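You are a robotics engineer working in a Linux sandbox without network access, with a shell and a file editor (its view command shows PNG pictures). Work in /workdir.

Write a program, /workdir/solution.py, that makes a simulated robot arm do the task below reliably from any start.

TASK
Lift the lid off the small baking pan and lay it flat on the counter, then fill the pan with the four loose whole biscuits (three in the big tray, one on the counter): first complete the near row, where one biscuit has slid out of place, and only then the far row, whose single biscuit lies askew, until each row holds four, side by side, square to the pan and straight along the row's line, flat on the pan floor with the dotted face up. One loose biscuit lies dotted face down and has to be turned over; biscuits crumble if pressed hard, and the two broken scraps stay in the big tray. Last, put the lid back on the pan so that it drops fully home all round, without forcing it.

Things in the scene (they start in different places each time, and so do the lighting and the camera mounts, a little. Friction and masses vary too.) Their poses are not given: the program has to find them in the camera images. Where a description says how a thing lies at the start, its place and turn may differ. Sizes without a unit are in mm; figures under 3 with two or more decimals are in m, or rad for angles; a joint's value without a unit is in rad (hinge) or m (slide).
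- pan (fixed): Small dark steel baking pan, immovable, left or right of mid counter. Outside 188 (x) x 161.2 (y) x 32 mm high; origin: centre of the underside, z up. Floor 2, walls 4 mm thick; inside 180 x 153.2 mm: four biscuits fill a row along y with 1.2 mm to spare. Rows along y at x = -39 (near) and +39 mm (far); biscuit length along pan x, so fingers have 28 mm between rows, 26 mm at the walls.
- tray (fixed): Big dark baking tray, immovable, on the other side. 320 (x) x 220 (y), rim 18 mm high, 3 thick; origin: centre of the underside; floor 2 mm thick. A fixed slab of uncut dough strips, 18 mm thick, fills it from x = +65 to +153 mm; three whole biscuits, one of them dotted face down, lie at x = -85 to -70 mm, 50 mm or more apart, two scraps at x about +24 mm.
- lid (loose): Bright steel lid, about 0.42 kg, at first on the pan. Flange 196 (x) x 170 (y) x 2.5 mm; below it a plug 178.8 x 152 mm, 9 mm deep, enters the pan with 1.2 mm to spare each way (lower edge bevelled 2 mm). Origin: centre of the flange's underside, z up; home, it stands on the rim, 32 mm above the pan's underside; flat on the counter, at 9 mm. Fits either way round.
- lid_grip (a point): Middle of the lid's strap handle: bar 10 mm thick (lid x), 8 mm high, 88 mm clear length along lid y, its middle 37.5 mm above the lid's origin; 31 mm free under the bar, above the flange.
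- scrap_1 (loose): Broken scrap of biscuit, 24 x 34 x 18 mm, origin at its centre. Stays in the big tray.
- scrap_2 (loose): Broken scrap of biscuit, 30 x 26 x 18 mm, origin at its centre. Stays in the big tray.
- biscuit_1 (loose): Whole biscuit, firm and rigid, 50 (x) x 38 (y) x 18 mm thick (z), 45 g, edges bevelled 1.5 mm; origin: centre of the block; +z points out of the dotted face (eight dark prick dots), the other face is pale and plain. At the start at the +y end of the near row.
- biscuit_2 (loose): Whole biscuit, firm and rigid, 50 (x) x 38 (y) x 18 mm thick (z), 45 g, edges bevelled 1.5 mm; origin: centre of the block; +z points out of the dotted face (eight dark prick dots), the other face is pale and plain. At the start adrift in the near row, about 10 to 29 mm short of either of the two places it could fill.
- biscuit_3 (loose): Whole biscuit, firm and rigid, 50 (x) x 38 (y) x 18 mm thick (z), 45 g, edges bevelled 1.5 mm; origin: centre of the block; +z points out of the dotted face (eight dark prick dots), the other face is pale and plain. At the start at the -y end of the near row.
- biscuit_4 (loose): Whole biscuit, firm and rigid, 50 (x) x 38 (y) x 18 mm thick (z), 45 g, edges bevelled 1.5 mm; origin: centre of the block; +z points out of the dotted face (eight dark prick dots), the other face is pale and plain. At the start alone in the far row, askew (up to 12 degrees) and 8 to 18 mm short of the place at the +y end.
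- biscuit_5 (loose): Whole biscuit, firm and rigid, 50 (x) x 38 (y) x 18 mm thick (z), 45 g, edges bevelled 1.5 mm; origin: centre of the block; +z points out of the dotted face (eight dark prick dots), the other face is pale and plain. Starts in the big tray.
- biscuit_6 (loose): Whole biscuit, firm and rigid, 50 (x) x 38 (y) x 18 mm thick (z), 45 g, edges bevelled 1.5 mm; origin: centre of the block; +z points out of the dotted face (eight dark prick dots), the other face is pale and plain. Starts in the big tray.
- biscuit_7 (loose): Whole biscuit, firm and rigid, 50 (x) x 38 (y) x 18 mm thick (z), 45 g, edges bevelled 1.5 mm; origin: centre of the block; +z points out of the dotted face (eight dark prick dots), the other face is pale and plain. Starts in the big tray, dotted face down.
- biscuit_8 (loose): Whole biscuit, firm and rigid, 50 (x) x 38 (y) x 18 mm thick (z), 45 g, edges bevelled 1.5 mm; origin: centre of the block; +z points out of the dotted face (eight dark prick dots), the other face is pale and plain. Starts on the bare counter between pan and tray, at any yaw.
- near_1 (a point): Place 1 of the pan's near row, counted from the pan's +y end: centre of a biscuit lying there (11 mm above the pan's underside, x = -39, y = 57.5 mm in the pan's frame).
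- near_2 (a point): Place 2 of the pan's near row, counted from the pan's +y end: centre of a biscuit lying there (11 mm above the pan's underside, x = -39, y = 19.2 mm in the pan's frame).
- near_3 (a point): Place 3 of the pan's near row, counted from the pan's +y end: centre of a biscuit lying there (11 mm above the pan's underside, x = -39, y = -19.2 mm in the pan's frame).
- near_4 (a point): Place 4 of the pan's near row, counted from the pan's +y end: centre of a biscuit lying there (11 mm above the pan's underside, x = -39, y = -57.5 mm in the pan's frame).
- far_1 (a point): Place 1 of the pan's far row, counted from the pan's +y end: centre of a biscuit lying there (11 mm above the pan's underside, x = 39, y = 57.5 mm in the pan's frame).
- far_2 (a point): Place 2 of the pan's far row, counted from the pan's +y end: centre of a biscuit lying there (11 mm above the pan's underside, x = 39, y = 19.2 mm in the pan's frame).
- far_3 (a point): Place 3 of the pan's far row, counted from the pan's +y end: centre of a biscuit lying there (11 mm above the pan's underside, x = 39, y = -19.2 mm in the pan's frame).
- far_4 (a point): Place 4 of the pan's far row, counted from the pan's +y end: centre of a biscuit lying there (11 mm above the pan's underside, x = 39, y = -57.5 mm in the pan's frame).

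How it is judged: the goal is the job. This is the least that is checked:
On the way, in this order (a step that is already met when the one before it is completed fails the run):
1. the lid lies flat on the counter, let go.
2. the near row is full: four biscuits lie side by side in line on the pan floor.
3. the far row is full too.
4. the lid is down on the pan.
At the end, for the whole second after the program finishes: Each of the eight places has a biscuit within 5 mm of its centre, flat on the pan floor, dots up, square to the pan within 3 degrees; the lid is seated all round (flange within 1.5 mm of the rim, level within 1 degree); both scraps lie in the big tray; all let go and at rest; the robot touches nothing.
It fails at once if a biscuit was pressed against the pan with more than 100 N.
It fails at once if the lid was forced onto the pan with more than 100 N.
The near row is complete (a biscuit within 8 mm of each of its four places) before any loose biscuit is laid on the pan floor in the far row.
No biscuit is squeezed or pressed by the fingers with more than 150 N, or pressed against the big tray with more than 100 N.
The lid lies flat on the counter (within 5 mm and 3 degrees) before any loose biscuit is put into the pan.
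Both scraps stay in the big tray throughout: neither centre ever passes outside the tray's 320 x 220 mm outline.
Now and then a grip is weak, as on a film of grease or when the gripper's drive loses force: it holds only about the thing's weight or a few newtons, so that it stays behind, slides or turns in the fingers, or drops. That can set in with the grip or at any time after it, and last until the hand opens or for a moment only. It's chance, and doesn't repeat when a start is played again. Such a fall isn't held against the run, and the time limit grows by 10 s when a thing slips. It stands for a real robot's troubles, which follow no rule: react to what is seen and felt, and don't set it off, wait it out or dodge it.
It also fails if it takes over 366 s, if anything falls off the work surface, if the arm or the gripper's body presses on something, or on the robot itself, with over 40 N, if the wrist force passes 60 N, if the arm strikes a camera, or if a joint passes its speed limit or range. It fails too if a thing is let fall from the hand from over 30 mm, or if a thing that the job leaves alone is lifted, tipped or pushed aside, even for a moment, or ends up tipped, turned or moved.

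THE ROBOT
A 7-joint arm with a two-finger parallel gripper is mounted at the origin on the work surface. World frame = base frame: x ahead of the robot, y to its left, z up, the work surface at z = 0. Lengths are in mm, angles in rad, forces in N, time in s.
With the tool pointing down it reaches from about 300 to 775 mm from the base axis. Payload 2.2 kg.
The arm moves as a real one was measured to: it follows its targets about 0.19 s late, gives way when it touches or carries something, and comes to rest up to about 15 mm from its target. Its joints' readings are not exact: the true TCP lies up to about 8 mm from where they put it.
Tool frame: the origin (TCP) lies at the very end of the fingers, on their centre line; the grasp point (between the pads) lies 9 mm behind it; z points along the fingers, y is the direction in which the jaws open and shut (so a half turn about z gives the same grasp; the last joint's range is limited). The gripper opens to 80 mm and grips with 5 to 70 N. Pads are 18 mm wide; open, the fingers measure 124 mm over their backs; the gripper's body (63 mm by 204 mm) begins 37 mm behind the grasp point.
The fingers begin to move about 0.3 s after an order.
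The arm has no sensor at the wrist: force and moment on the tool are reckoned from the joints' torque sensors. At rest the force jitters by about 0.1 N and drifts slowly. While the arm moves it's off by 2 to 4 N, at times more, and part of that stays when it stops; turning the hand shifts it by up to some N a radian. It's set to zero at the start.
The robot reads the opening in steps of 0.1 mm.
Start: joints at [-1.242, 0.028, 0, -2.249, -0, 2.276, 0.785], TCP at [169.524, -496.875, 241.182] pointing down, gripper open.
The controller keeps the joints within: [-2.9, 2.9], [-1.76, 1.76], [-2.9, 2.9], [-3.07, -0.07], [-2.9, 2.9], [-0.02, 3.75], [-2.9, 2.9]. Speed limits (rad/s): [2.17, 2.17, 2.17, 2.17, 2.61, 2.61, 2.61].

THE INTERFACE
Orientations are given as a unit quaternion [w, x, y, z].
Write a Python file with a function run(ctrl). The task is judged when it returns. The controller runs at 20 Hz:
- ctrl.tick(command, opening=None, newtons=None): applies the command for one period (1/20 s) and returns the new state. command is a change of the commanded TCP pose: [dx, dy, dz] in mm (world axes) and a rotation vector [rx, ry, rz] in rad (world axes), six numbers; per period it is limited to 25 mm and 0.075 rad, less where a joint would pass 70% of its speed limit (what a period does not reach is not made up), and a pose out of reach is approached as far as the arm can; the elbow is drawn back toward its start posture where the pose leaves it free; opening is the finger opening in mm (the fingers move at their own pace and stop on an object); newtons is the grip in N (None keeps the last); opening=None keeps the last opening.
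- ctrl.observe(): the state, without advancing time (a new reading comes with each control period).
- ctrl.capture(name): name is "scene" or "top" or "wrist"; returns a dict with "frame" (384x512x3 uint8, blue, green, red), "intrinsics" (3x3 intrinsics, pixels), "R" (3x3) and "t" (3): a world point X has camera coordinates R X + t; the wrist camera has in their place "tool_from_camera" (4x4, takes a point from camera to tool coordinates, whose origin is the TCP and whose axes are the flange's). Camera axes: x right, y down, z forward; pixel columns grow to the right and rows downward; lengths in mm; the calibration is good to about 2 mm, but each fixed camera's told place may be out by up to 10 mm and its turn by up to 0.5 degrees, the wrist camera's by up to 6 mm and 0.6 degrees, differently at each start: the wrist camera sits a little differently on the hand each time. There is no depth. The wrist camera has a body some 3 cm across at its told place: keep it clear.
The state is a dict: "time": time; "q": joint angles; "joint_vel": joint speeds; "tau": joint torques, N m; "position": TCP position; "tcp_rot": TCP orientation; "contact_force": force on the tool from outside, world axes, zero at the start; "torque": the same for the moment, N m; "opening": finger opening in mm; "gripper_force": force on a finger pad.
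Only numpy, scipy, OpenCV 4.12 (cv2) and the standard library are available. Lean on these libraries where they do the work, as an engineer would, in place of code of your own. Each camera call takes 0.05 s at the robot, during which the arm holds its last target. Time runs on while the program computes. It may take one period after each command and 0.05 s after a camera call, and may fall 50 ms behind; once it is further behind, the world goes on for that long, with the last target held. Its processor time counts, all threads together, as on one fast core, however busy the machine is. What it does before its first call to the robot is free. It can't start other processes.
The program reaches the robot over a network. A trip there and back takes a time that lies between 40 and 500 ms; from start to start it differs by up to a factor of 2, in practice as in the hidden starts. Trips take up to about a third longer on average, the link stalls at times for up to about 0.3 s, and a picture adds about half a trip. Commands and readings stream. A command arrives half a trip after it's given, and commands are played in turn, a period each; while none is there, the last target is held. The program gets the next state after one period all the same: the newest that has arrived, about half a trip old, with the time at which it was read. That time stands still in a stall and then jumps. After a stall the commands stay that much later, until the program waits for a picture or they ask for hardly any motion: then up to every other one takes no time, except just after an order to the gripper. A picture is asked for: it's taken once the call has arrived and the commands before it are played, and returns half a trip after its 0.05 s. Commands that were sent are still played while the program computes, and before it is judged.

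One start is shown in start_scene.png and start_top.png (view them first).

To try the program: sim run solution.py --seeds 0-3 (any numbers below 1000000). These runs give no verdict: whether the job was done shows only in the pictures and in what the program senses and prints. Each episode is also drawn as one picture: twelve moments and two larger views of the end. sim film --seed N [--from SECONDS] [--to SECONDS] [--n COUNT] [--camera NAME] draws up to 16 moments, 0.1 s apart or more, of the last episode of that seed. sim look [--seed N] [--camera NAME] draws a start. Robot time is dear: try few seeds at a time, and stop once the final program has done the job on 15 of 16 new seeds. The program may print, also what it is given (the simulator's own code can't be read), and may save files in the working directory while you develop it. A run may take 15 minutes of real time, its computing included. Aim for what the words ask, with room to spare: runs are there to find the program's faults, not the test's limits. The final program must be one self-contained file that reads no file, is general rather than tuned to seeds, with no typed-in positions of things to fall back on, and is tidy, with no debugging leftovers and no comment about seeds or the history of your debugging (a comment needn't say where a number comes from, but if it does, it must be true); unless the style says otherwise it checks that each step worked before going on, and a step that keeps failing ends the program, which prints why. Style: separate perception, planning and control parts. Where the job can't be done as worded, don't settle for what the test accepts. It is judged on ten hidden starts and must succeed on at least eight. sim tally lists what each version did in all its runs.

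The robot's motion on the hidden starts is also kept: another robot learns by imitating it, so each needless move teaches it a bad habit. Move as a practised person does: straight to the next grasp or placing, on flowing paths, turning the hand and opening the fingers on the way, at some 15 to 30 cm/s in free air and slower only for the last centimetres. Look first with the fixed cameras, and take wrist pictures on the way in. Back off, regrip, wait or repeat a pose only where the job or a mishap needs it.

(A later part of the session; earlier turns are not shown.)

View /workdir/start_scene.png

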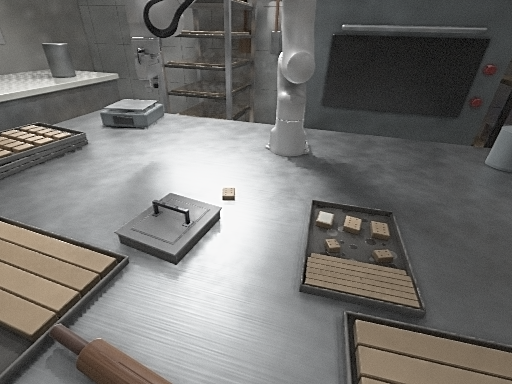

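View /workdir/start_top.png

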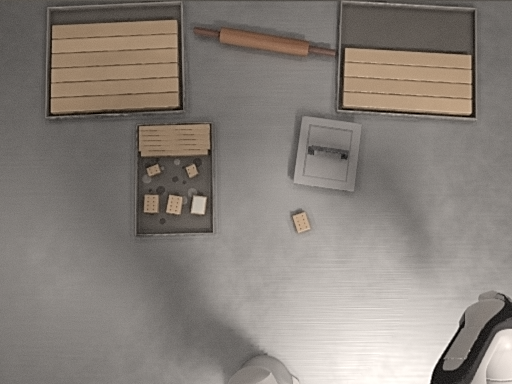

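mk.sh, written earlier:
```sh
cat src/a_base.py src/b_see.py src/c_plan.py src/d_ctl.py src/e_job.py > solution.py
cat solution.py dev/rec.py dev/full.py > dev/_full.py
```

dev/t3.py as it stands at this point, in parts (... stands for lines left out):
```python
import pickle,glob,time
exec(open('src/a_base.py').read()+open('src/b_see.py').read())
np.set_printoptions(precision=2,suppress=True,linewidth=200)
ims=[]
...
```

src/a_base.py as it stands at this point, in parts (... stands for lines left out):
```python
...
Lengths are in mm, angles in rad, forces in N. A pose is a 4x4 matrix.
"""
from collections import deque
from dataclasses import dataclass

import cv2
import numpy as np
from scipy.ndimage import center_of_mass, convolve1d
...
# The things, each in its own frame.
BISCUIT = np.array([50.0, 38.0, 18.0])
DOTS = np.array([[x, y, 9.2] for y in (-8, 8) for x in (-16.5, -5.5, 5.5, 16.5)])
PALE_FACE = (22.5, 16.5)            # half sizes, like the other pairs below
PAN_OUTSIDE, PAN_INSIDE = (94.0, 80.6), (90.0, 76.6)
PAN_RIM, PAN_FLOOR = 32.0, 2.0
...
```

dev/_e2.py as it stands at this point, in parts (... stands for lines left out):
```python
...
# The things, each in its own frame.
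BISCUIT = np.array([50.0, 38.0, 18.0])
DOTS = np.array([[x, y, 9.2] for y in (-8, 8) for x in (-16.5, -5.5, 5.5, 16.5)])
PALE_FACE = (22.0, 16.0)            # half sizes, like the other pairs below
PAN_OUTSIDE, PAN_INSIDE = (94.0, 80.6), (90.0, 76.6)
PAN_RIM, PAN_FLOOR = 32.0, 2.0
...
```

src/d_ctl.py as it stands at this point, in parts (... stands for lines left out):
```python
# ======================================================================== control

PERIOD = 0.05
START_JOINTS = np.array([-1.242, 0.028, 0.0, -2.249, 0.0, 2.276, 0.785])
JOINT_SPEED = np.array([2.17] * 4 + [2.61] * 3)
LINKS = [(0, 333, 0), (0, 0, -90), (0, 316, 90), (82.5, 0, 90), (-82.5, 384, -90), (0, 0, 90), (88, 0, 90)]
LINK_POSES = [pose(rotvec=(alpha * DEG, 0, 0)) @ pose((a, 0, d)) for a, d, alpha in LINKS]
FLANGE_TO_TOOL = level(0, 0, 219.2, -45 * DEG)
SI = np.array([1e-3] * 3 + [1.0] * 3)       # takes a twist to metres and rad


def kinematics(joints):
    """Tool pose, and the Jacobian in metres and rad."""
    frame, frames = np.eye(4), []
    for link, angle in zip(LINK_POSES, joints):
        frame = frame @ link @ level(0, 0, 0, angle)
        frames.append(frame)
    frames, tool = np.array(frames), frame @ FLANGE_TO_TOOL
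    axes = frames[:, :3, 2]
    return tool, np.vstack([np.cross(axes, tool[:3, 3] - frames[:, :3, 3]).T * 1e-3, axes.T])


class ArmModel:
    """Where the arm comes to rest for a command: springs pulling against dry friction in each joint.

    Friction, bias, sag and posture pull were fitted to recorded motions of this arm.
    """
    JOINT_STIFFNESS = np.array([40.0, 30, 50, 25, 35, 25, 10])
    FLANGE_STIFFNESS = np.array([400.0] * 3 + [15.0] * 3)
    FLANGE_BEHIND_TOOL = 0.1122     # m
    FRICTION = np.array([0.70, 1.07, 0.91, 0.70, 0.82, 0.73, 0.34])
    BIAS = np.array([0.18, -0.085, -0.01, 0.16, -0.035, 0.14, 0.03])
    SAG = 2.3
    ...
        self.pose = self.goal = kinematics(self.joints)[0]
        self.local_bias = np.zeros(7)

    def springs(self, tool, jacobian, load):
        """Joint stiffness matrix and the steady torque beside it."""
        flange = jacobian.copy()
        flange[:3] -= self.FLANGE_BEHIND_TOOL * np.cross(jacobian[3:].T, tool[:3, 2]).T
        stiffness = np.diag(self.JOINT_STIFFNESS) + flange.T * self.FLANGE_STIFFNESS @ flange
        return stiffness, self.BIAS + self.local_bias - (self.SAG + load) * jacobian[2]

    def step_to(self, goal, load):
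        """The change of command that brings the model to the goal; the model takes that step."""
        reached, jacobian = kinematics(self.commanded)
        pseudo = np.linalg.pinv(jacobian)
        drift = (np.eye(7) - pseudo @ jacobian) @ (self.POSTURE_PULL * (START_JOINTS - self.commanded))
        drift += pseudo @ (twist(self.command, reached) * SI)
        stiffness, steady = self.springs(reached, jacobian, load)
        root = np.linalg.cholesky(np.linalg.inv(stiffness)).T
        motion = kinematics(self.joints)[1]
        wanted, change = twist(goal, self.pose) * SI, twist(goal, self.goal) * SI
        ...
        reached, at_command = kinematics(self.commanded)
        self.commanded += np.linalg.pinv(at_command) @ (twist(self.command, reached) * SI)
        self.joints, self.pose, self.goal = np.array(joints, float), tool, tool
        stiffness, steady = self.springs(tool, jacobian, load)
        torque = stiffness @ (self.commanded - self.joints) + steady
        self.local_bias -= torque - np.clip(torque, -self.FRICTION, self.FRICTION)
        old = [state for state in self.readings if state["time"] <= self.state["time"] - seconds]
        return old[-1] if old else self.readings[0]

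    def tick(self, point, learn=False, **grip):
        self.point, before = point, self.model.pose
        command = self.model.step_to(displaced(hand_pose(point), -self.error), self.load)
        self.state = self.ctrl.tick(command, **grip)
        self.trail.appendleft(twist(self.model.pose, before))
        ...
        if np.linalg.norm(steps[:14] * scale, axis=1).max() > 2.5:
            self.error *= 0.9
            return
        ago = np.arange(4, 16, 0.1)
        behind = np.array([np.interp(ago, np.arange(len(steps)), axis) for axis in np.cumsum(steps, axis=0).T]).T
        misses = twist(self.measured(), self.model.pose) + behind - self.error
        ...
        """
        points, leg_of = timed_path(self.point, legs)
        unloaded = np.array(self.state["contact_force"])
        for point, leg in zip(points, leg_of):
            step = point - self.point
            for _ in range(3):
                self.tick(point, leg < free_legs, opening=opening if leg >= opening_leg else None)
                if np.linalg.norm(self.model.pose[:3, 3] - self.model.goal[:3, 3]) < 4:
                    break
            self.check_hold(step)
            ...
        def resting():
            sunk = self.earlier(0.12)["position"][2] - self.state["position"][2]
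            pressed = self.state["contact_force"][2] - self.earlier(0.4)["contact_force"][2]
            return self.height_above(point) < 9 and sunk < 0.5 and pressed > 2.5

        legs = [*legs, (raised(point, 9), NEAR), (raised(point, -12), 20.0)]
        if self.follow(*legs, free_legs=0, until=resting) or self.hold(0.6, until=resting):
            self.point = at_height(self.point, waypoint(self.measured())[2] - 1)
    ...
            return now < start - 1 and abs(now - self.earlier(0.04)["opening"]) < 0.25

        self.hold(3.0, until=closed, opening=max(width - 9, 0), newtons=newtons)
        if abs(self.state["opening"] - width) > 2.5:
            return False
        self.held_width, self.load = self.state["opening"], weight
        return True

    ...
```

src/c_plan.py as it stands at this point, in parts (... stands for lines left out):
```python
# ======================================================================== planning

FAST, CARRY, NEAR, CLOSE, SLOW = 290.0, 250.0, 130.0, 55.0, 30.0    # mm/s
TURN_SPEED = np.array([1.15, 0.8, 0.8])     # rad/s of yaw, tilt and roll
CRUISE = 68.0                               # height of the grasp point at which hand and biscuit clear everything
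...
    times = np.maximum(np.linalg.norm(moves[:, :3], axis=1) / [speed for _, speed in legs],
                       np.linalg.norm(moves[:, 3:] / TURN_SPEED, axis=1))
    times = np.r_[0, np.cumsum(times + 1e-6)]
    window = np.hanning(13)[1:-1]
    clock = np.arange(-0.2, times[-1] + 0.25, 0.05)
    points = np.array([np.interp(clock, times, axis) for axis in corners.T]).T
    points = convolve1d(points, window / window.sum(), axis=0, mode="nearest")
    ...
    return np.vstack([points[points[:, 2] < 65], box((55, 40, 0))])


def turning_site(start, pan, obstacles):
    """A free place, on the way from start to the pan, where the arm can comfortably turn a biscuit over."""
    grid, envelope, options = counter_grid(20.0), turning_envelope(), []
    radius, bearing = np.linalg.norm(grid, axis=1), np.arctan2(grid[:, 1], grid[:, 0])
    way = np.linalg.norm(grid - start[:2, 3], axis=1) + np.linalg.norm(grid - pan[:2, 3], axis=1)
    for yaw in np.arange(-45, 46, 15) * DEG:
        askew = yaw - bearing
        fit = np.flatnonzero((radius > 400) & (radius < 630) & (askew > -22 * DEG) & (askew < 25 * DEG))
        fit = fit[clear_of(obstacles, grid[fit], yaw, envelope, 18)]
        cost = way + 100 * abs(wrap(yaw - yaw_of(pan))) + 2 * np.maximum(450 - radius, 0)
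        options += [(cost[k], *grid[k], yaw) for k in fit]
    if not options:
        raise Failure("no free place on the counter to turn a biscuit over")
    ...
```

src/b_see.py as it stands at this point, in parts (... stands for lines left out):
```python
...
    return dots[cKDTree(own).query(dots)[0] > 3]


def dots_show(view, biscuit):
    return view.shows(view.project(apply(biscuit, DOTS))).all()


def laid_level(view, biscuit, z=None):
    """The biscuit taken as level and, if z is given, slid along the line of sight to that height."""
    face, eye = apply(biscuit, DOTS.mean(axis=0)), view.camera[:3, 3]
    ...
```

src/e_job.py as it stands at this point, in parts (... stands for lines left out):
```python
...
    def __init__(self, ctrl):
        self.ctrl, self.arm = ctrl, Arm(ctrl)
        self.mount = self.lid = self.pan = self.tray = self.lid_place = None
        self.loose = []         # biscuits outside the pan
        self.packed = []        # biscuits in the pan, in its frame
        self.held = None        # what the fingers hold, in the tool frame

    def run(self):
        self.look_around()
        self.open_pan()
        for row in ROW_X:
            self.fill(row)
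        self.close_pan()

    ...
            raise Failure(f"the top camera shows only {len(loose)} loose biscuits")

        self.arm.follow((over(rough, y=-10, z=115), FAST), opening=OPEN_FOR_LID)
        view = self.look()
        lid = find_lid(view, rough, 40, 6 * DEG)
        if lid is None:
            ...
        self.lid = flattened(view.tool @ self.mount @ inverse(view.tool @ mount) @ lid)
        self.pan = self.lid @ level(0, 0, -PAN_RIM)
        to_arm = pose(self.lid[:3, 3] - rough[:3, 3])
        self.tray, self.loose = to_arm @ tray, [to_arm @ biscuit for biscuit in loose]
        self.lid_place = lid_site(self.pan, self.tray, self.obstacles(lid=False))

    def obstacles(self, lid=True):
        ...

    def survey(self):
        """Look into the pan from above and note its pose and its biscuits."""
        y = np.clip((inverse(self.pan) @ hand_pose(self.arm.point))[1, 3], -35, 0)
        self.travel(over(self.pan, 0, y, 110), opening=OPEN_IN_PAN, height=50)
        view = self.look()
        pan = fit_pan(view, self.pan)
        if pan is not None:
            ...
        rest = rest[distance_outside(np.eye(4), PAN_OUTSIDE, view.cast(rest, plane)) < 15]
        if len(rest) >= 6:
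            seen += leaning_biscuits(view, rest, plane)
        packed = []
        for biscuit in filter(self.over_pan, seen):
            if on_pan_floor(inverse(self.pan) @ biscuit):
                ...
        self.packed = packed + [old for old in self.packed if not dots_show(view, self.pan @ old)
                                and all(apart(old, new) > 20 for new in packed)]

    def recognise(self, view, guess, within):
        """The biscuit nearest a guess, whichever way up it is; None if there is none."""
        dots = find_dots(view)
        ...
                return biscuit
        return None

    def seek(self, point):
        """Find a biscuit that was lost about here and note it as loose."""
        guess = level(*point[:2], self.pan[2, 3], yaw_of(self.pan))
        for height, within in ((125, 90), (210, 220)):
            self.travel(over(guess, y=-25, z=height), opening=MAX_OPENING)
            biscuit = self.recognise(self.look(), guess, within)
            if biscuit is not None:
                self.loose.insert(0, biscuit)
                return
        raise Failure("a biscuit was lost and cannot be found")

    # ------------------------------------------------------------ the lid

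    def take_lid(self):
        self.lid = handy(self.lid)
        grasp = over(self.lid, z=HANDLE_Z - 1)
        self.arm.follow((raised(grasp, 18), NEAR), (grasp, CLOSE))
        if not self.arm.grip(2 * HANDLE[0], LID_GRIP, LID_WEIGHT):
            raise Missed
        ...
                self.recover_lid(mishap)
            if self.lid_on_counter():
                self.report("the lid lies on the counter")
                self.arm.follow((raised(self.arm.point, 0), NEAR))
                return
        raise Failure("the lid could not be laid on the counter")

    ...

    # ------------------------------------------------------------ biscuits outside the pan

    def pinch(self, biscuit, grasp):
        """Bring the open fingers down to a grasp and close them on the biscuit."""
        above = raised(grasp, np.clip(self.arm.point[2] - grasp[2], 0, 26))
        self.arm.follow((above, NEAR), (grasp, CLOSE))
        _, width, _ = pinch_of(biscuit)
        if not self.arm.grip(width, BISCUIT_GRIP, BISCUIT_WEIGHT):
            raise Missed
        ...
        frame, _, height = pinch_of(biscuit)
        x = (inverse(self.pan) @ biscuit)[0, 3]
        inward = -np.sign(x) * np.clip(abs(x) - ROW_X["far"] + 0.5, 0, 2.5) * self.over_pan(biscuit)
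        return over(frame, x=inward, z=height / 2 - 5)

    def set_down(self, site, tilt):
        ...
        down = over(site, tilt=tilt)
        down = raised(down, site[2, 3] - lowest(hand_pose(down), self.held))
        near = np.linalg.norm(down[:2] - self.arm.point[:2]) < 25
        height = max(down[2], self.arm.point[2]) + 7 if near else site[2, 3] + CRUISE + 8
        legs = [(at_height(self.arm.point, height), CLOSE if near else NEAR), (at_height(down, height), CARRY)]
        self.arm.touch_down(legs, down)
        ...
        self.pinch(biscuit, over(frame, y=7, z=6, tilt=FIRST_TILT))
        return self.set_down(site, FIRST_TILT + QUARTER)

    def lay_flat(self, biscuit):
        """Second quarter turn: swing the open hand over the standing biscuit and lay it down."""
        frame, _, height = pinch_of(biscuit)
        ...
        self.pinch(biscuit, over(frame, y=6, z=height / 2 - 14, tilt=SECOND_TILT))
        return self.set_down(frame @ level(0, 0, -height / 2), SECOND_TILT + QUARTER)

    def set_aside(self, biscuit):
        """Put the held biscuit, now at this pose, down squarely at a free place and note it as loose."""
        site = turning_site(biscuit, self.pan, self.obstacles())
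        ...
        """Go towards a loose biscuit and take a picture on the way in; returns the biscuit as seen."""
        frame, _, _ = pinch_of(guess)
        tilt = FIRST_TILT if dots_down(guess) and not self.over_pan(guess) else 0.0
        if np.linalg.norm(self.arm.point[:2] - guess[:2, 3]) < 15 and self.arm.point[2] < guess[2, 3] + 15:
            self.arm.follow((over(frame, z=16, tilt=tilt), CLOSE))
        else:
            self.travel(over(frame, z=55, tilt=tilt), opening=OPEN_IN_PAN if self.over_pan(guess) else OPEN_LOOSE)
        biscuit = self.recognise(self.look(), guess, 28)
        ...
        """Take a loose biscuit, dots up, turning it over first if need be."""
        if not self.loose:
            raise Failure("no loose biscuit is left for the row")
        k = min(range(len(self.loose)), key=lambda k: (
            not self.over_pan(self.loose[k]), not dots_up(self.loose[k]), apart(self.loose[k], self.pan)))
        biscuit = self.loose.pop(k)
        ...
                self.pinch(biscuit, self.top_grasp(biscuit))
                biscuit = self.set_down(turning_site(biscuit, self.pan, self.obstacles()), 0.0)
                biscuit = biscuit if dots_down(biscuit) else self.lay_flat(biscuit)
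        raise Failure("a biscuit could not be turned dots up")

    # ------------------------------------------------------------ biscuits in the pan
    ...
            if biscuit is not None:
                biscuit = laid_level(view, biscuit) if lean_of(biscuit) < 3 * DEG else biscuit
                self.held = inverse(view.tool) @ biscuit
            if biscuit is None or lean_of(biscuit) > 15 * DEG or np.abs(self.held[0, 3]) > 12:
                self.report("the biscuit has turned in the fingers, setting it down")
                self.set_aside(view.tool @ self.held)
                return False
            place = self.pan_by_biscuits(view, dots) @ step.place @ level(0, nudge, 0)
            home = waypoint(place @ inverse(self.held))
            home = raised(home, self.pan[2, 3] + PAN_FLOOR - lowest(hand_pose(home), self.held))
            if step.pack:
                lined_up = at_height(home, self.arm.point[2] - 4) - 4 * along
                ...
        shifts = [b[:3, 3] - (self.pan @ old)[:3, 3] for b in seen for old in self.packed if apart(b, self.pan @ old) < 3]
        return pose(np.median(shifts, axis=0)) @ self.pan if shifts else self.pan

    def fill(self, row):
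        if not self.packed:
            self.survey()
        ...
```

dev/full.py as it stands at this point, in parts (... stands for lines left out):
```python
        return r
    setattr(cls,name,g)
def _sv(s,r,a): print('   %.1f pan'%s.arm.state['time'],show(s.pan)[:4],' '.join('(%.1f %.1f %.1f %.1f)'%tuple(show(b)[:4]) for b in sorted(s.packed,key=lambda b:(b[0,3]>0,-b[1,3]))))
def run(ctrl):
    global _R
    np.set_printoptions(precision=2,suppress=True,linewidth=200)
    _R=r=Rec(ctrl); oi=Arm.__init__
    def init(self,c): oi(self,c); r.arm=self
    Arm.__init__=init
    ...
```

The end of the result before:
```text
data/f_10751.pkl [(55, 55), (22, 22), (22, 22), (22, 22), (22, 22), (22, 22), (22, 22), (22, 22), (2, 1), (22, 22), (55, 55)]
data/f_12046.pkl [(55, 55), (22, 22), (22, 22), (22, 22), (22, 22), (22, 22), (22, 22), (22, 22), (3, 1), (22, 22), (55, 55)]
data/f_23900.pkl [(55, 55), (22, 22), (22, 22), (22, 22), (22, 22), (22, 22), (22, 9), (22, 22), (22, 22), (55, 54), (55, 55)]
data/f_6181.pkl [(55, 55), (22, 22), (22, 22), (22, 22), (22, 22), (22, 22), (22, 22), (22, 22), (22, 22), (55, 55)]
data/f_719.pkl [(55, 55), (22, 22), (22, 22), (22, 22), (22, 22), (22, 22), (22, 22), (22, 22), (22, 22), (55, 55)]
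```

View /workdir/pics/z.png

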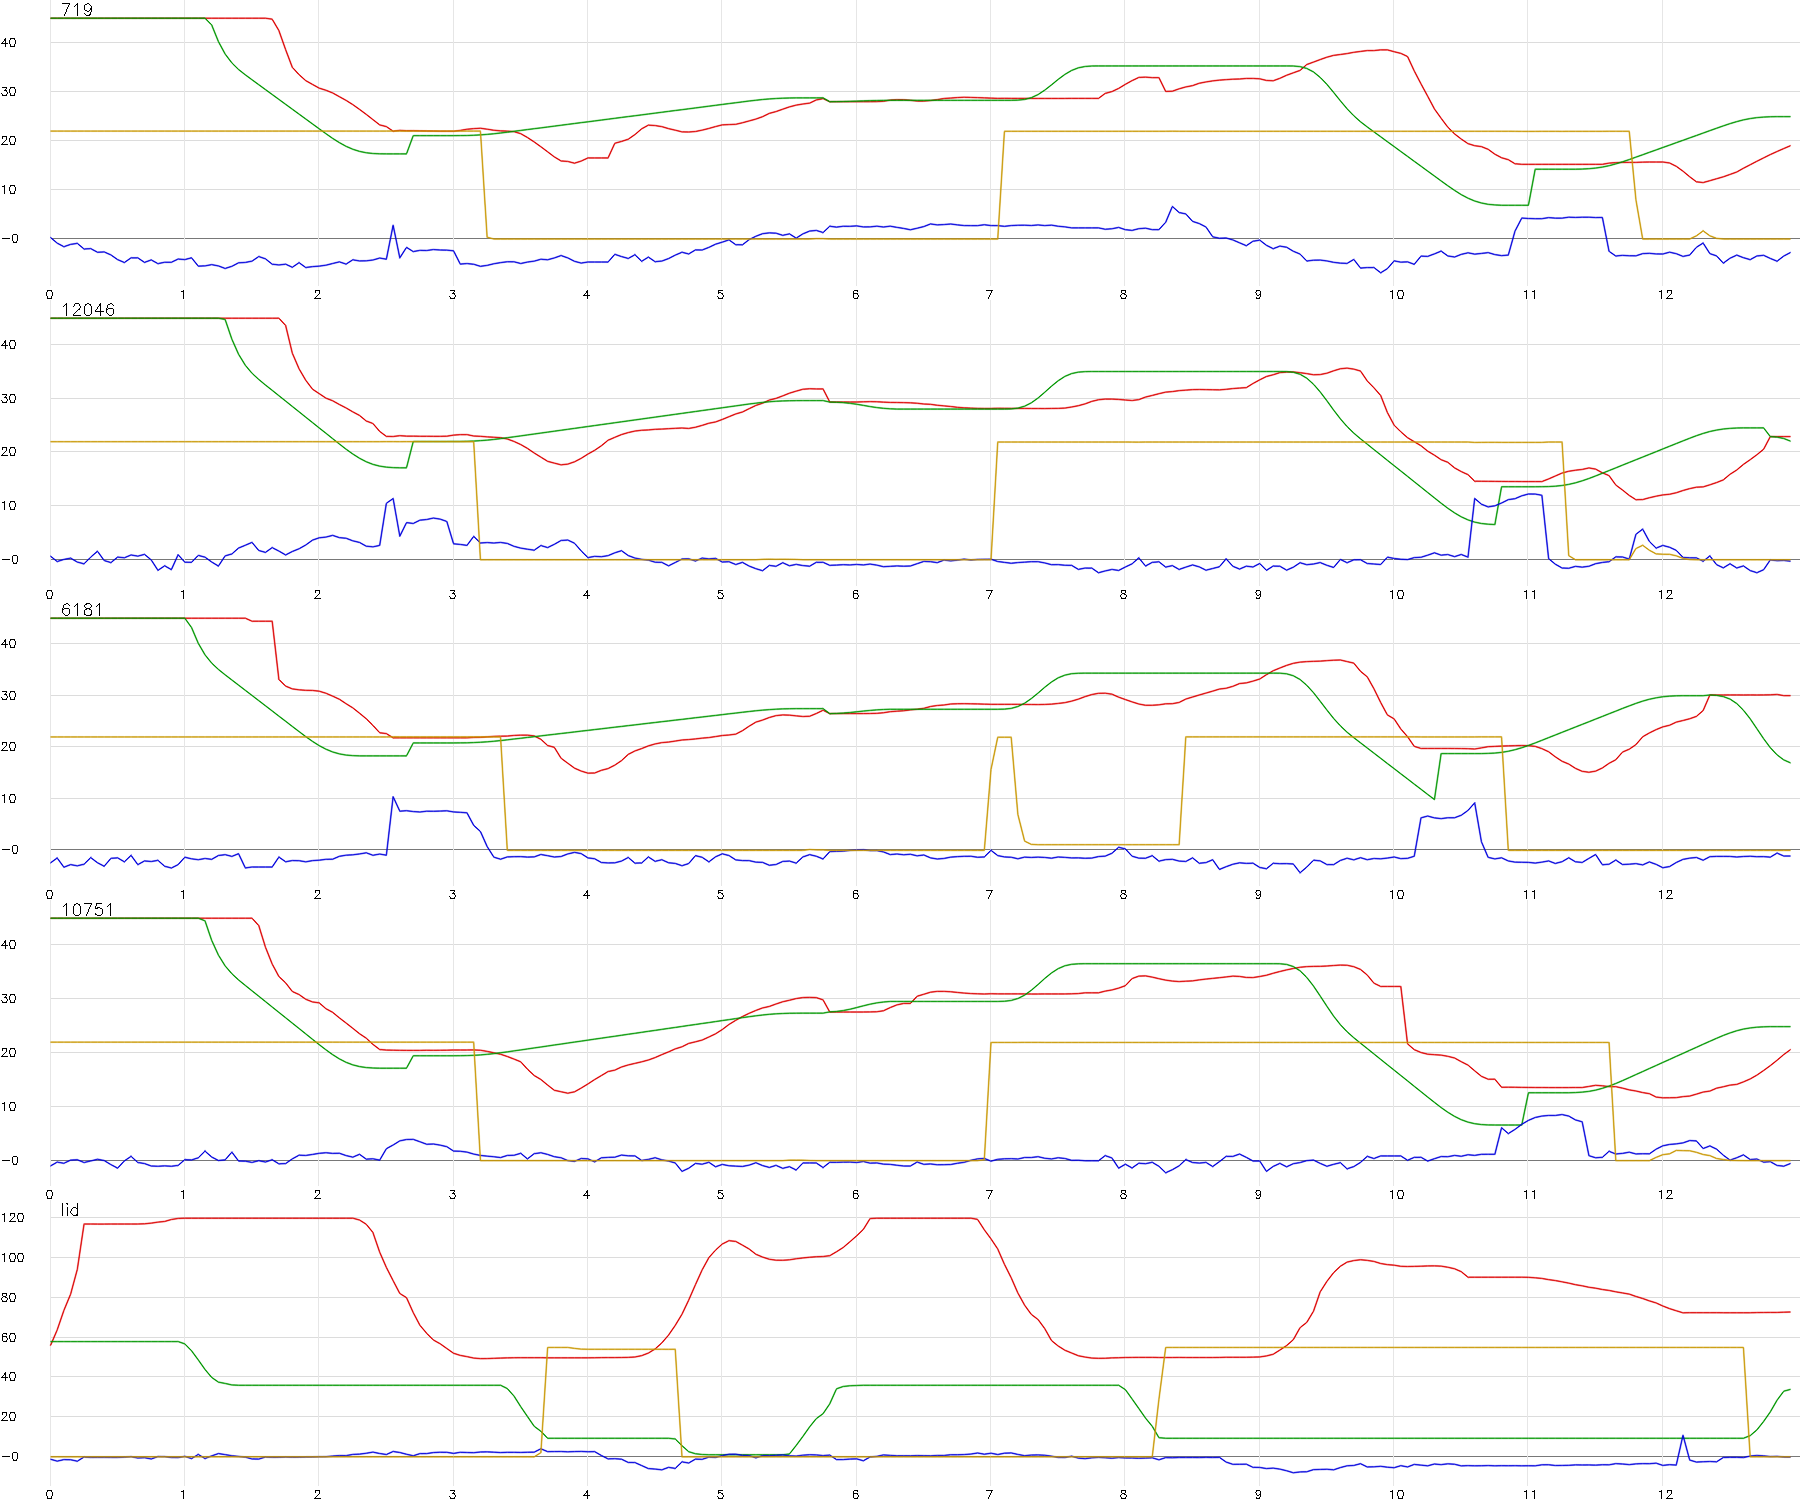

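```bash
cd /workdir; python3 - <<'E'
def sub(f,*pairs):
    s=open(f).read()
    for a,b in pairs:
        assert s.count(a)==1,(f,a,s.count(a)); s=s.replace(a,b)
    open(f,'w').write(s)
sub('src/a_base.py',("(22.5, 16.5)","(22.0, 16.0)"))
sub('src/d_ctl.py',
('''def kinematics(joints):
    """Tool pose, and the Jacobian in metres and rad."""
    frame, frames = np.eye(4), []
    for link, angle in zip(LINK_POSES, joints):
        frame = frame @ link @ level(0, 0, 0, angle)
        frames.append(frame)
    frames, tool = np.array(frames), frame @ FLANGE_TO_TOOL
    axes = frames[:, :3, 2]
    return tool, np.vstack([np.cross(axes, tool[:3, 3] - frames[:, :3, 3]).T * 1e-3, axes.T])
''','''def link_frames(joints):
    steps = [link @ level(0, 0, 0, angle) for link, angle in zip(LINK_POSES, joints)]
    return np.array(list(accumulate(steps, np.matmul)))


def point_jacobian(frames, point):
    """Speed of a point, in m/s, per unit speed of each joint."""
    return np.cross(frames[:, :3, 2], point - frames[:, :3, 3]).T * 1e-3


def kinematics(joints):
    """Tool pose, and the Jacobian in metres and rad."""
    frames = link_frames(joints)
    tool = frames[-1] @ FLANGE_TO_TOOL
    return tool, np.vstack([point_jacobian(frames, tool[:3, 3]), frames[:, :3, 2].T])
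'''),
('''    """Where the arm comes to rest for a command: springs pulling against dry friction in each joint.

    Friction, bias, sag and posture pull were fitted to recorded motions of this arm.
    """''','''    """How the arm follows a command: damped springs pulling against inertia and dry joint friction.

    The figures (SI units) were fitted to, or checked against, recorded motions of this arm.
    """'''),
('''    FLANGE_BEHIND_TOOL = 0.1122     # m
''','''    JOINT_DAMPING = np.array([4.2, 6.1, 5.0, 5.0, 3.7, 2.2, 1.1])
    FLANGE_DAMPING = np.array([37.0] * 3 + [2.0] * 3)
    ROTOR_INERTIA = 0.08
    MASSES = [(2, (27, 39, -66), 3.0), (3, (-53, 104, 27), 3.4), (4, (-12, 41, -38), 0.9),
              (5, (60, -14, -10), 1.3), (6, (0, 0, 110), 1.2)]      # link, place on it in mm, kg
    LAG = 0.08      # the even lag that is left when damping and inertia are made up for
'''),
('''    def springs(self, tool, jacobian, load):
        """Joint stiffness matrix and the steady torque beside it."""
        flange = jacobian.copy()
        flange[:3] -= self.FLANGE_BEHIND_TOOL * np.cross(jacobian[3:].T, tool[:3, 2]).T
        stiffness = np.diag(self.JOINT_STIFFNESS) + flange.T * self.FLANGE_STIFFNESS @ flange
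        return stiffness, self.BIAS + self.local_bias - (self.SAG + load) * jacobian[2]

    def step_to(self, goal, load):
''','''    def springs(self, load, speed=np.zeros(7), acceleration=np.zeros(7)):
        """Joint stiffness matrix, and the torque that acts beside the springs and friction."""
        frames = link_frames(self.joints)
        flange = np.vstack([point_jacobian(frames, apply(frames[-1], FLANGE)), frames[:, :3, 2].T])
        stiffness = np.diag(self.JOINT_STIFFNESS) + flange.T * self.FLANGE_STIFFNESS @ flange
        damping = np.diag(self.JOINT_DAMPING) + flange.T * self.FLANGE_DAMPING @ flange
        inertia = self.ROTOR_INERTIA * np.eye(7)
        for link, place, mass in self.MASSES:
            moves = point_jacobian(frames, apply(frames[link], place)) * (np.arange(7) <= link)
            inertia += mass * moves.T @ moves
        drag = (damping - self.LAG * stiffness) @ speed
        drag += (inertia - self.LAG * damping + self.LAG ** 2 / 2 * stiffness) @ acceleration
        lift = point_jacobian(frames, (frames[-1] @ FLANGE_TO_TOOL)[:3, 3])[2]
        return stiffness, self.BIAS + self.local_bias - (self.SAG + load) * lift - drag

    def step_to(self, goal, load, speed, acceleration):
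'''),
('''        stiffness, steady = self.springs(reached, jacobian, load)
        root''','''        stiffness, steady = self.springs(load, pseudo @ (speed * SI), pseudo @ (acceleration * SI))
        root'''),
("self.springs(tool, jacobian, load)","self.springs(load)"),
("FLANGE_TO_TOOL = level","FLANGE = (0, 0, 107)\nFLANGE_TO_TOOL = level"),
('''    def tick(self, point, learn=False, **grip):''','''    def tick(self, point, learn=False, speed=np.zeros(6), acceleration=np.zeros(6), **grip):'''),
("-self.error), self.load)","-self.error), self.load, speed, acceleration)"),
('''        for point, leg in zip(points, leg_of):
            step = point - self.point
            for _ in range(3):
                self.tick(point, leg < free_legs, opening=opening if leg >= opening_leg else None)
''','''        poses = [hand_pose(point) for point in (self.point, *points, points[-1])]
        steps = np.array([twist(after, before) for before, after in zip(poses, poses[1:])])
        speeds, accelerations = (steps[1:] + steps[:-1]) / (2 * PERIOD), np.diff(steps, axis=0) / PERIOD ** 2
        for point, leg, speed, acceleration in zip(points, leg_of, speeds, accelerations):
            step = point - self.point
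            for _ in range(3):      # a point is repeated while a speed limit holds the arm back
                self.tick(point, leg < free_legs, speed, acceleration, opening=opening if leg >= opening_leg else None)
'''),
("return self.height_above(point) < 9 and","return self.height_above(point) < 8 and"),
("(raised(point, 9), NEAR), (raised(point, -12), 20.0)]","(raised(point, 6), NEAR), (raised(point, -15), 20.0)]"),
('''        if abs(self.state["opening"] - width) > 2.5:
            return False
        self.held_width, self.load = self.state["opening"], weight''','''        if not -2.5 < self.state["opening"] - width < 4.5:
            return False
        self.held_width, self.load = width, weight'''),
("ago = np.arange(4, 16, 0.1)","ago = np.arange(3, 16, 0.1)"),
)
sub('src/a_base.py',("from dataclasses import dataclass\n","from dataclasses import dataclass\nfrom itertools import accumulate\n"))
sub('src/c_plan.py',
("np.hanning(13)[1:-1]\n    clock = np.arange(-0.2, times[-1] + 0.25, 0.05)","np.hanning(15)[1:-1]\n    clock = np.arange(-6 * PERIOD, times[-1] + 6.5 * PERIOD, PERIOD)"),
("FAST, CARRY, NEAR","PERIOD = 0.05\nFAST, CARRY, NEAR"),
('''def turning_site(start, pan, obstacles):
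    """A free place, on the way from start to the pan, where the arm can comfortably turn a biscuit over."""
    grid, envelope, options = counter_grid(20.0), turning_envelope(), []
    radius, bearing = np.linalg.norm(grid, axis=1), np.arctan2(grid[:, 1], grid[:, 0])
    way''','''def can_turn_at(centres, yaw, obstacles, margin):
    """For each centre, whether there is room and a comfortable posture for turning a biscuit over."""
    radius, askew = np.linalg.norm(centres, axis=1), yaw - np.arctan2(centres[:, 1], centres[:, 0])
    fit = (radius > 400) & (radius < 630) & (askew > -22 * DEG) & (askew < 25 * DEG)
    fit[fit] = clear_of(obstacles, centres[fit], yaw, turning_envelope(), margin)
    return fit


def turning_site(start, pan, obstacles):
    """The place for turning a biscuit over that is least out of the way from start to the pan."""
    grid, options = counter_grid(20.0), []
    radius = np.linalg.norm(grid, axis=1)
    way'''),
('''        askew = yaw - bearing
        fit = np.flatnonzero((radius > 400) & (radius < 630) & (askew > -22 * DEG) & (askew < 25 * DEG))
        fit = fit[clear_of(obstacles, grid[fit], yaw, envelope, 18)]
''',''),
("for k in fit]","for k in np.flatnonzero(can_turn_at(grid, yaw, obstacles, 18))]"),
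)
sub('src/d_ctl.py',("PERIOD = 0.05\n",""))
sub('src/b_see.py',('''def dots_show(view, biscuit):
    return view.shows(view.project(apply(biscuit, DOTS))).all()


''',''))
s=open('src/e_job.py').read()
def rep(start,end,new):
    global s
    a=s.index(start); b=s.index(end,a); s=s[:a]+new+s[b:]
s=s.replace('''        self.tray, self.loose = to_arm @ tray, [to_arm @ biscuit for biscuit in loose]
''','''        self.tray = to_arm @ tray
        self.loose = [to_arm @ b for b in sorted(loose, key=lambda b: (dots_down(b), apart(b, rough)))]
''').replace("# biscuits outside the pan\n        self.packed","# biscuits still to be put in, the next one first\n        self.packed")
rep("        y = np.clip((inverse(self.pan)","        view = self.look()","        self.travel(over(self.pan, -5, -28, 110), opening=OPEN_IN_PAN, height=55)\n")
rep("        packed = []\n","    def recognise",'''        found = [self.in_pan(view, biscuit) for biscuit in seen if self.over_pan(biscuit)]
        covered = [old for old in self.packed if on_pan_floor(old)
                   and all(np.linalg.norm(old[:3, 3] - new[:3, 3]) > 16 for new in found)]
        self.packed = found + covered

    def in_pan(self, view, biscuit):
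        """A seen biscuit's pose in the pan's frame; the floor's height sharpens it if it lies there."""
        if on_pan_floor(inverse(self.pan) @ biscuit):
            biscuit = laid_level(view, biscuit, self.pan[2, 3] + LYING_Z)
        return facing(inverse(self.pan) @ biscuit, 0)

    def all_accounted_for(self):
        return len(self.packed) + len(self.loose) >= len(ROW_X) * len(PLACE_Y)

''')
rep("    def seek","    # ------------------------------------------------------------ the lid",'''    def seek(self, point):
        """Find a biscuit that was lost about here and note where it is."""
        guess = level(*point[:2], self.pan[2, 3], yaw_of(self.pan))
        for height, within in ((125, 100), (210, 220)):
            self.travel(over(guess, y=-25, z=height), opening=MAX_OPENING)
            view = self.look()
            biscuit = self.recognise(view, guess, within)
            if biscuit is None:
                continue
            if self.over_pan(biscuit) and dots_up(biscuit):
                self.packed.append(self.in_pan(view, biscuit))
            else:
                self.loose.insert(0, biscuit)
            return
        raise Failure("a biscuit was lost and cannot be found")

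''')
s=s.replace("                self.arm.follow((raised(self.arm.point, 0), NEAR))\n","")
rep("    def pinch","        _, width",'''    def pinch(self, biscuit, grasp):
        """Bring the open fingers down to a grasp and close them on the biscuit."""
        above = raised(grasp, np.clip(self.arm.point[2] - grasp[2], 0, 26))
        self.arm.follow((above, NEAR), (grasp, CLOSE), opening=OPEN_IN_PAN if self.over_pan(biscuit) else OPEN_LOOSE)
''')
s=s.replace("return over(frame, x=inward, z=height / 2 - 5)","return over(frame, x=inward, z=4 if dots_up(biscuit) or dots_down(biscuit) else height / 2 - 8)")
s=s.replace("height = max(down[2], self.arm.point[2]) + 7 if near","height = max(down[2], self.arm.point[2]) + 10 if near")
rep("    def lay_flat","    def set_aside",'''    def lay_flat(self, biscuit, dots_expected):
        """Second quarter turn: swing the open hand over the standing biscuit and lay it down."""
        frame, _, height = pinch_of(biscuit)
        swung = at_height(over(frame, y=6, tilt=SECOND_TILT), self.pan[2, 3] + height - 8)
        self.arm.follow((swung, NEAR), opening=OPEN_LOOSE)
        view = self.look()
        upright = frame @ pose((0, DOTS[0, 2], 0), (-np.pi / 2, 0, 0))
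        seen = [b for b in dotted_biscuits(view, find_dots(view), upright) if apart(b, biscuit) < 20]
        if seen:
            biscuit = seen[0]
            frame, _, height = pinch_of(biscuit)
        elif dots_expected:
            raise Missed
        self.pinch(biscuit, over(frame, y=6, z=height / 2 - 14, tilt=SECOND_TILT))
        return self.set_down(frame @ level(0, 0, -height / 2), SECOND_TILT + QUARTER)

''')
rep("        if np.linalg.norm(self.arm.point[:2] - guess","        else:\n            self.travel",'''        if np.linalg.norm(self.arm.point[:2] - guess[:2, 3]) < 15 and self.arm.point[2] < guess[2, 3] + 15:
            self.arm.follow((raised(self.arm.point, 3), CLOSE), (over(frame, z=20, tilt=tilt), CLOSE))
''')
rep("        k = min(range(len(self.loose))","        raise Failure(\"a biscuit could not be turned",'''        biscuit = self.loose.pop(0)
        for _ in range(ATTEMPTS):
            biscuit = self.approach(biscuit)
            frame, _, _ = pinch_of(biscuit)
            if dots_up(biscuit):
                self.pinch(biscuit, self.top_grasp(biscuit))
                return
            if dots_down(biscuit) and not self.over_pan(biscuit):
                biscuit = self.lay_flat(self.stand_up(biscuit), dots_expected=True)
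            elif not dots_down(biscuit) and can_turn_at(frame[None, :2, 3], yaw_of(frame), self.obstacles(), 5)[0]:
                biscuit = self.lay_flat(biscuit, dots_expected=False)
            else:
                self.pinch(biscuit, self.top_grasp(biscuit))
                biscuit = self.set_down(turning_site(biscuit, self.pan, self.obstacles()), 0.0)
''')
rep("            if biscuit is None or lean_of(biscuit) > 15","            home = raised(home, self.pan",'''            home = waypoint(self.pan_by_biscuits(view, dots) @ step.place @ level(0, nudge, 0) @ inverse(self.held))
            if biscuit is None or abs(home[4]) > 15 * DEG or abs(home[5]) > 4 * DEG or abs(self.held[0, 3]) > 12:
                self.report("the biscuit has turned in the fingers, setting it down")
                self.set_aside(view.tool @ self.held)
                return False
''')
rep("    def fill(self","def run(ctrl)",'''    def carry_out(self, step):
        """Do one step for a row and look at what came of it."""
        if step.shift is not None:
            self.shift(step)
        else:
            if step.stray is not None:
                self.packed = [b for b in self.packed if b is not step.stray]
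                self.pinch(self.pan @ step.stray, self.top_grasp(self.pan @ step.stray))
            else:
                self.fetch()
            if not self.put_in(step):
                return
        self.survey()

    def fill(self, row):
        last_at = self.pan[:3, 3]
        for _ in range(4 + 2 * ATTEMPTS):
            try:
                if not self.all_accounted_for():
                    self.seek(last_at)
                step = next_step(self.packed, row)
                if step is None:
                    self.report(f"the {row} row is full")
                    return
                self.carry_out(step)
                last_at = (self.pan @ step.place)[:3, 3]
            except (Dropped, Blocked, Missed) as mishap:
                last_at = self.recover_biscuit(mishap)
        raise Failure(f"the {row} row could not be completed")

    def recover_biscuit(self, mishap):
        """Let go after a mishap and look into the pan if it happened there; returns where that was."""
        self.report(f"biscuit: {type(mishap).__name__.lower()}, looking for it again")
        point = mishap.args[0] if mishap.args else self.arm.point
        near_pan = distance_outside(self.pan, PAN_OUTSIDE, point[:2]) < 15
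        self.arm.release(OPEN_IN_PAN if near_pan else OPEN_LOOSE)
        if near_pan:
            self.survey()
        return point


''')
s=s.replace("        self.open_pan()\n        for row","        self.open_pan()\n        self.survey()\n        for row")
open('src/e_job.py','w').write(s)
E
cat >> dev/rec.py <<'E'

import json as _js, os as _os
class Inject(Rec):
    """Test only: opens the fingers for a moment some ticks into the n-th grip."""
    def __init__(s,c): Rec.__init__(s,c); s.n=0; s.since=0; s.was=False; s.order=None; s.plan=None; s.left=0
    def tick(s,cmd,**k):
        if s.plan is None:
            key=str(int(abs(s.pics[0]['t'][0])*1000)); s.plan=_js.load(open('dev/inject.json')).get(key,[]) if _os.path.exists('dev/inject.json') else []
        if k.get('opening') is not None: s.order=k['opening']
        h=bool(s.arm.held_width)
        if h and not s.was: s.n+=1; s.since=0
        s.was=h; s.since+=1
        for n,t,dur,gap in s.plan:
            if h and n==s.n and t==s.since: s.left=dur+1; s.w=s.arm.held_width+gap; print('   INJECT grip',n,'at',round(s.arm.state['time'],1),s.arm.point[:3])
        if s.left: s.left-=1; k=dict(k,opening=s.w if s.left else s.order)
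        return Rec.tick(s,cmd,**k)
E
sed -i 's/_R=r=Rec(ctrl)/_R=r=Inject(ctrl)/' dev/full.py; sh dev/mk.sh; sim run dev/_full.py --seeds 5-7
```

```text
seed 5: ran (110.75 s, 0.78 s of it while the program computed)
  peaks (forces smoothed over 0.04 s; joint_speed as a share of its limit): {'wrist_N': 12.88, 'joint_speed': 0.62}
  printed:
      11.5 s  the lid lies on the counter
       13.7 pan [516.67 302.22   3.22 -15.81] (-38.4 57.3 11.0 0.0) (-39.1 8.8 11.0 1.6) (-39.0 -57.7 11.0 -0.0) (36.4 44.8 11.0 8.8)
       19.9 pan [516.91 302.27   3.65 -15.83] (-38.5 57.5 11.0 -0.1) (-37.7 19.4 11.0 -0.1) (-39.1 -57.7 11.0 -0.0) (36.4 44.9 11.0 8.6)
       seen [456.81  37.3   12.18  42.08   0.77  -0.71] guess off [-0.49  0.07 -0.31]
       gap True [-0.09 -0.17  1.   -0.02 -0.01  0.  ] held [  1.82   0.27  -5.34  90.12  -0.05 179.28]
       31.6 pan [516.57 302.     3.55 -15.8 ] (-38.4 57.5 11.0 -0.0) (-37.6 19.4 11.0 -0.1) (-38.7 -19.2 11.0 -0.1) (-39.0 -57.6 11.0 0.1) (36.4 44.9 11.0 8.7)
      31.6 s  the near row is full
       38.0 pan [516.92 302.34   3.66 -15.84] (-38.4 57.4 11.0 -0.0) (-37.7 19.3 11.0 0.0) (-38.7 -19.3 11.0 -0.1) (-39.0 -57.7 11.0 0.1) (39.2 57.4 11.0 0.0)
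       seen [ 384.33 -201.45   14.2     5.83    0.69   -1.05] guess off [ 0.61 -8.61 -0.28]
       51.2 pan [516.93 302.31   3.62 -15.84] (-38.5 57.5 11.0 -0.1) (-37.7 19.3 11.0 0.1) (-38.7 -19.2 11.0 0.1) (-39.0 -57.6 11.0 0.0) (39.2 57.5 11.0 -0.0) (40.0 -57.8 11.0 -0.1)
       seen [ 375.94 -336.43   14.56  166.68   -0.46    0.79] guess off [-0.57 -8.75  0.07]
       65.8 pan [516.35 301.79   3.15 -15.85] (-38.4 57.5 11.0 -0.1) (-37.7 19.3 11.0 -0.0) (-38.7 -19.3 11.0 -0.0) (-39.0 -57.7 11.0 -0.0) (39.2 57.5 11.0 0.1) (39.8 19.4 11.0 -0.1) (40.0 -57.8 11.0 0.1)
       seen [ 394.37 -263.17   13.43  -14.62    0.    180.  ] guess off [ 0.43 -4.93 -1.06]
       down [452.15   5.37  17.19 -14.78  -0.18 -90.04]
       down [459.97  14.55   8.23 -15.85  -0.11  -0.25]
       seen [461.95  17.29  12.26 163.27  -0.24   0.25] guess off [1.98 2.75 4.03]
       gap True [ 0.27 -0.04  1.06 -0.02  0.05 -0.  ] held [  0.06   0.24  -5.43  90.01   0.04 179.62]
       97.3 pan [516.93 302.34   3.64 -15.81] (-38.4 57.4 11.0 -0.1) (-37.7 19.3 11.0 0.1) (-38.7 -19.2 11.0 -0.3) (-39.1 -57.7 11.0 0.1) (39.2 57.5 11.0 -0.0) (39.8 19.3 11.0 -0.1) (39.2 -19.5 11.0 -0.2) (40.0 -57.8 11.0 -0.0)
      97.3 s  the far row is full
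       gap True [-0.26 -0.02  1.14  0.   -0.    0.01] held [   0.14    0.02   27.1    89.92   -0.27 -179.9 ]
       seat [ 0.03 -0.43 32.28 -0.07 -0.09 -0.07]
     108.9 s  the lid is home
    saved 6179
seed 6: ran (107.62 s, 0.83 s of it while the program computed)
  peaks (forces smoothed over 0.04 s; joint_speed as a share of its limit): {'wrist_N': 9.6, 'joint_speed': 0.61}
  printed:
      10.0 s  the lid lies on the counter
       12.0 pan [ 571.83 -315.89    4.28   -6.55] (-39.2 57.2 11.0 -0.1) (-39.8 8.9 11.0 1.4) (-39.3 -57.7 11.0 -0.1) (38.0 45.5 11.0 -7.3)
       18.1 pan [ 571.77 -315.99    4.1    -6.54] (-39.0 57.5 11.0 -0.1) (-39.2 19.3 11.0 -0.3) (-39.3 -57.7 11.0 0.1) (38.0 45.5 11.0 -7.2)
       seen [448.19  52.66  12.38  -3.1   -0.09   0.94] guess off [ 4.25  6.61 -0.56]
       gap True [-0.03  0.13  0.96  0.07 -0.06  0.05] held [  -0.08   -0.08   -5.11   90.27    0.06 -179.1 ]
       30.8 pan [ 571.58 -315.89    4.37   -6.56] (-39.0 57.5 11.0 -0.1) (-39.2 19.2 11.0 -0.2) (-38.8 -19.6 11.0 -0.2) (-39.2 -57.7 11.0 0.0) (38.0 45.5 11.0 -7.1)
      30.8 s  the near row is full
       36.9 pan [ 571.56 -315.85    4.11   -6.53] (-39.0 57.5 11.0 -0.1) (-39.1 19.2 11.0 -0.2) (-38.9 -19.6 11.0 -0.1) (-39.3 -57.7 11.0 0.1) (39.0 57.4 11.0 -0.1)
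       seen [497.54 227.56  14.75 162.48   1.03  -1.08] guess off [ 7.92  5.49 -0.19]
       50.7 pan [ 571.7  -315.98    4.3    -6.55] (-39.0 57.4 11.0 -0.1) (-39.2 19.2 11.0 -0.2) (-38.9 -19.6 11.0 0.0) (-39.3 -57.7 11.0 0.0) (39.0 57.4 11.0 -0.0) (39.0 -57.8 11.0 0.1)
       seen [493.89 301.55  14.91   1.39  -0.46   0.93] guess off [ 6.74  6.85 -0.03]
       64.5 pan [ 571.76 -315.94    4.36   -6.56] (-39.0 57.4 11.0 -0.0) (-39.2 19.2 11.0 -0.3) (-38.9 -19.6 11.0 -0.1) (-39.3 -57.8 11.0 0.1) (39.0 57.5 11.0 -0.1) (39.3 19.4 11.0 0.1) (39.0 -57.8 11.0 0.0)
       seen [488.34 164.85  14.61  -4.29   0.   180.  ] guess off [ 8.4   4.98 -0.32]
       down [530.57 -73.17  17.67   0.24  -0.28 -90.22]
       down [533.95 -61.52   8.71  -0.77  -0.03   0.57]
       seen [537.38 -57.51  12.8   -2.09  -0.25   0.92] guess off [3.43 4.01 4.09]
       gap True [-0.1   0.26  0.87 -0.06  0.03  0.01] held [  -0.17   -0.09   -5.03   90.19    0.03 -179.2 ]
       95.2 pan [ 571.73 -315.91    4.32   -6.53] (-39.0 57.5 11.0 -0.1) (-39.2 19.3 11.0 -0.3) (-38.9 -19.6 11.0 -0.2) (-39.3 -57.7 11.0 0.2) (39.0 57.5 11.0 -0.1) (39.3 19.4 11.0 0.0) (39.6 -18.9 11.0 -0.0) (39.0 -57.8 11.0 -0.1)
      95.2 s  the far row is full
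       gap True [ 0.15 -0.07  0.18 -0.01  0.    0.01] held [ -1.04   0.01  27.89  90.22   0.09 179.89]
       seat [ 0.01 -0.27 31.85 -0.08  0.03 -0.03]
     105.9 s  the lid is home
    saved 16478
seed 7: ran (108.92 s, 0.62 s of it while the program computed)
  peaks (forces smoothed over 0.04 s; joint_speed as a share of its limit): {'wrist_N': 7.88, 'joint_speed': 0.63}
  printed:
      10.7 s  the lid lies on the counter
       13.1 pan [591.82 277.96   4.24  10.82] (-39.3 57.3 11.0 -0.0) (-39.8 -1.2 11.0 0.4) (-38.8 -57.5 11.0 -0.0) (39.7 41.9 11.0 2.6)
       18.7 pan [591.56 278.06   4.24  10.83] (-39.3 57.3 11.0 -0.0) (-39.0 -19.8 11.0 -0.1) (-38.7 -57.8 11.0 0.1) (39.7 42.0 11.0 2.8)
       seen [435.96 -91.83  12.41 115.1   -0.09  -0.83] guess off [-1.28  1.49 -1.05]
       gap True [ 0.08 -0.39  0.96  0.01 -0.    0.01] held [  -0.98    0.01   -5.27   89.87   -0.03 -179.17]
       31.5 pan [591.59 277.98   4.2   10.83] (-39.3 57.4 11.0 0.0) (-39.0 18.7 11.0 -0.2) (-39.0 -19.7 11.0 -0.1) (-38.7 -57.8 11.0 0.1) (39.7 41.9 11.0 2.7)
      31.5 s  the near row is full
       37.7 pan [591.88 278.     4.26  10.84] (-39.3 57.3 11.0 -0.0) (-39.0 18.7 11.0 -0.2) (-39.1 -19.7 11.0 -0.1) (-38.8 -57.8 11.0 0.1) (37.9 57.5 11.0 0.1)
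       seen [ 382.76 -286.22   14.77  175.46   -0.67    0.47] guess off [-7.29 -1.93 -0.69]
       51.1 pan [591.87 277.95   4.19  10.82] (-39.3 57.3 11.0 -0.1) (-39.0 18.7 11.0 -0.1) (-39.1 -19.7 11.0 0.0) (-38.8 -57.8 11.0 0.0) (37.9 57.5 11.0 0.0) (38.6 -57.7 11.0 -0.3)
       seen [ 376.81 -419.43   15.48  176.68   -0.76    0.49] guess off [-8.62 -2.72  0.01]
       65.8 pan [591.82 278.06   4.21  10.83] (-39.3 57.3 11.0 -0.1) (-39.0 18.7 11.0 -0.2) (-39.1 -19.7 11.0 0.0) (-38.7 -57.8 11.0 0.1) (37.9 57.6 11.0 0.1) (38.9 19.4 11.0 -0.0) (38.6 -57.7 11.0 0.0)
       seen [ 393.14 -340.48   14.05    4.31    0.    180.  ] guess off [-7.4   1.71 -1.42]
       down [489.08 -33.95  18.36  15.23  -0.29 -90.12]
       down [489.51 -22.61   9.15  14.52  -0.06   0.01]
       seen [ 492.23  -17.21   12.51 -165.74   -0.3    -0.44] guess off [2.71 5.4  3.37]
       gap True [-0.   -0.02  0.71 -0.06  0.03 -0.01] held [  -0.02    0.05   -5.32   90.11    0.04 -179.74]
       96.6 pan [591.73 277.96   4.15  10.83] (-39.3 57.3 11.0 -0.1) (-39.0 18.7 11.0 -0.1) (-39.1 -19.7 11.0 -0.1) (-38.7 -57.8 11.0 0.0) (37.9 57.6 11.0 0.1) (38.9 19.4 11.0 -0.0) (39.2 -19.6 11.0 -0.0) (38.6 -57.8 11.0 0.0)
      96.6 s  the far row is full
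       gap True [-0.22  0.48  0.61  0.05  0.04 -0.  ] held [  1.62   0.1   27.73  89.78  -0.07 179.9 ]
       seat [ 0.03 -0.   32.29 -0.11  0.04 -0.09]
     107.2 s  the lid is home
    saved 2611
seed 5 drawn, picture: /workdir/pics/film_25_5.png
seed 6 drawn, picture: /workdir/pics/film_25_6.png
seed 7 drawn, picture: /workdir/pics/film_25_7.png
3 run
```

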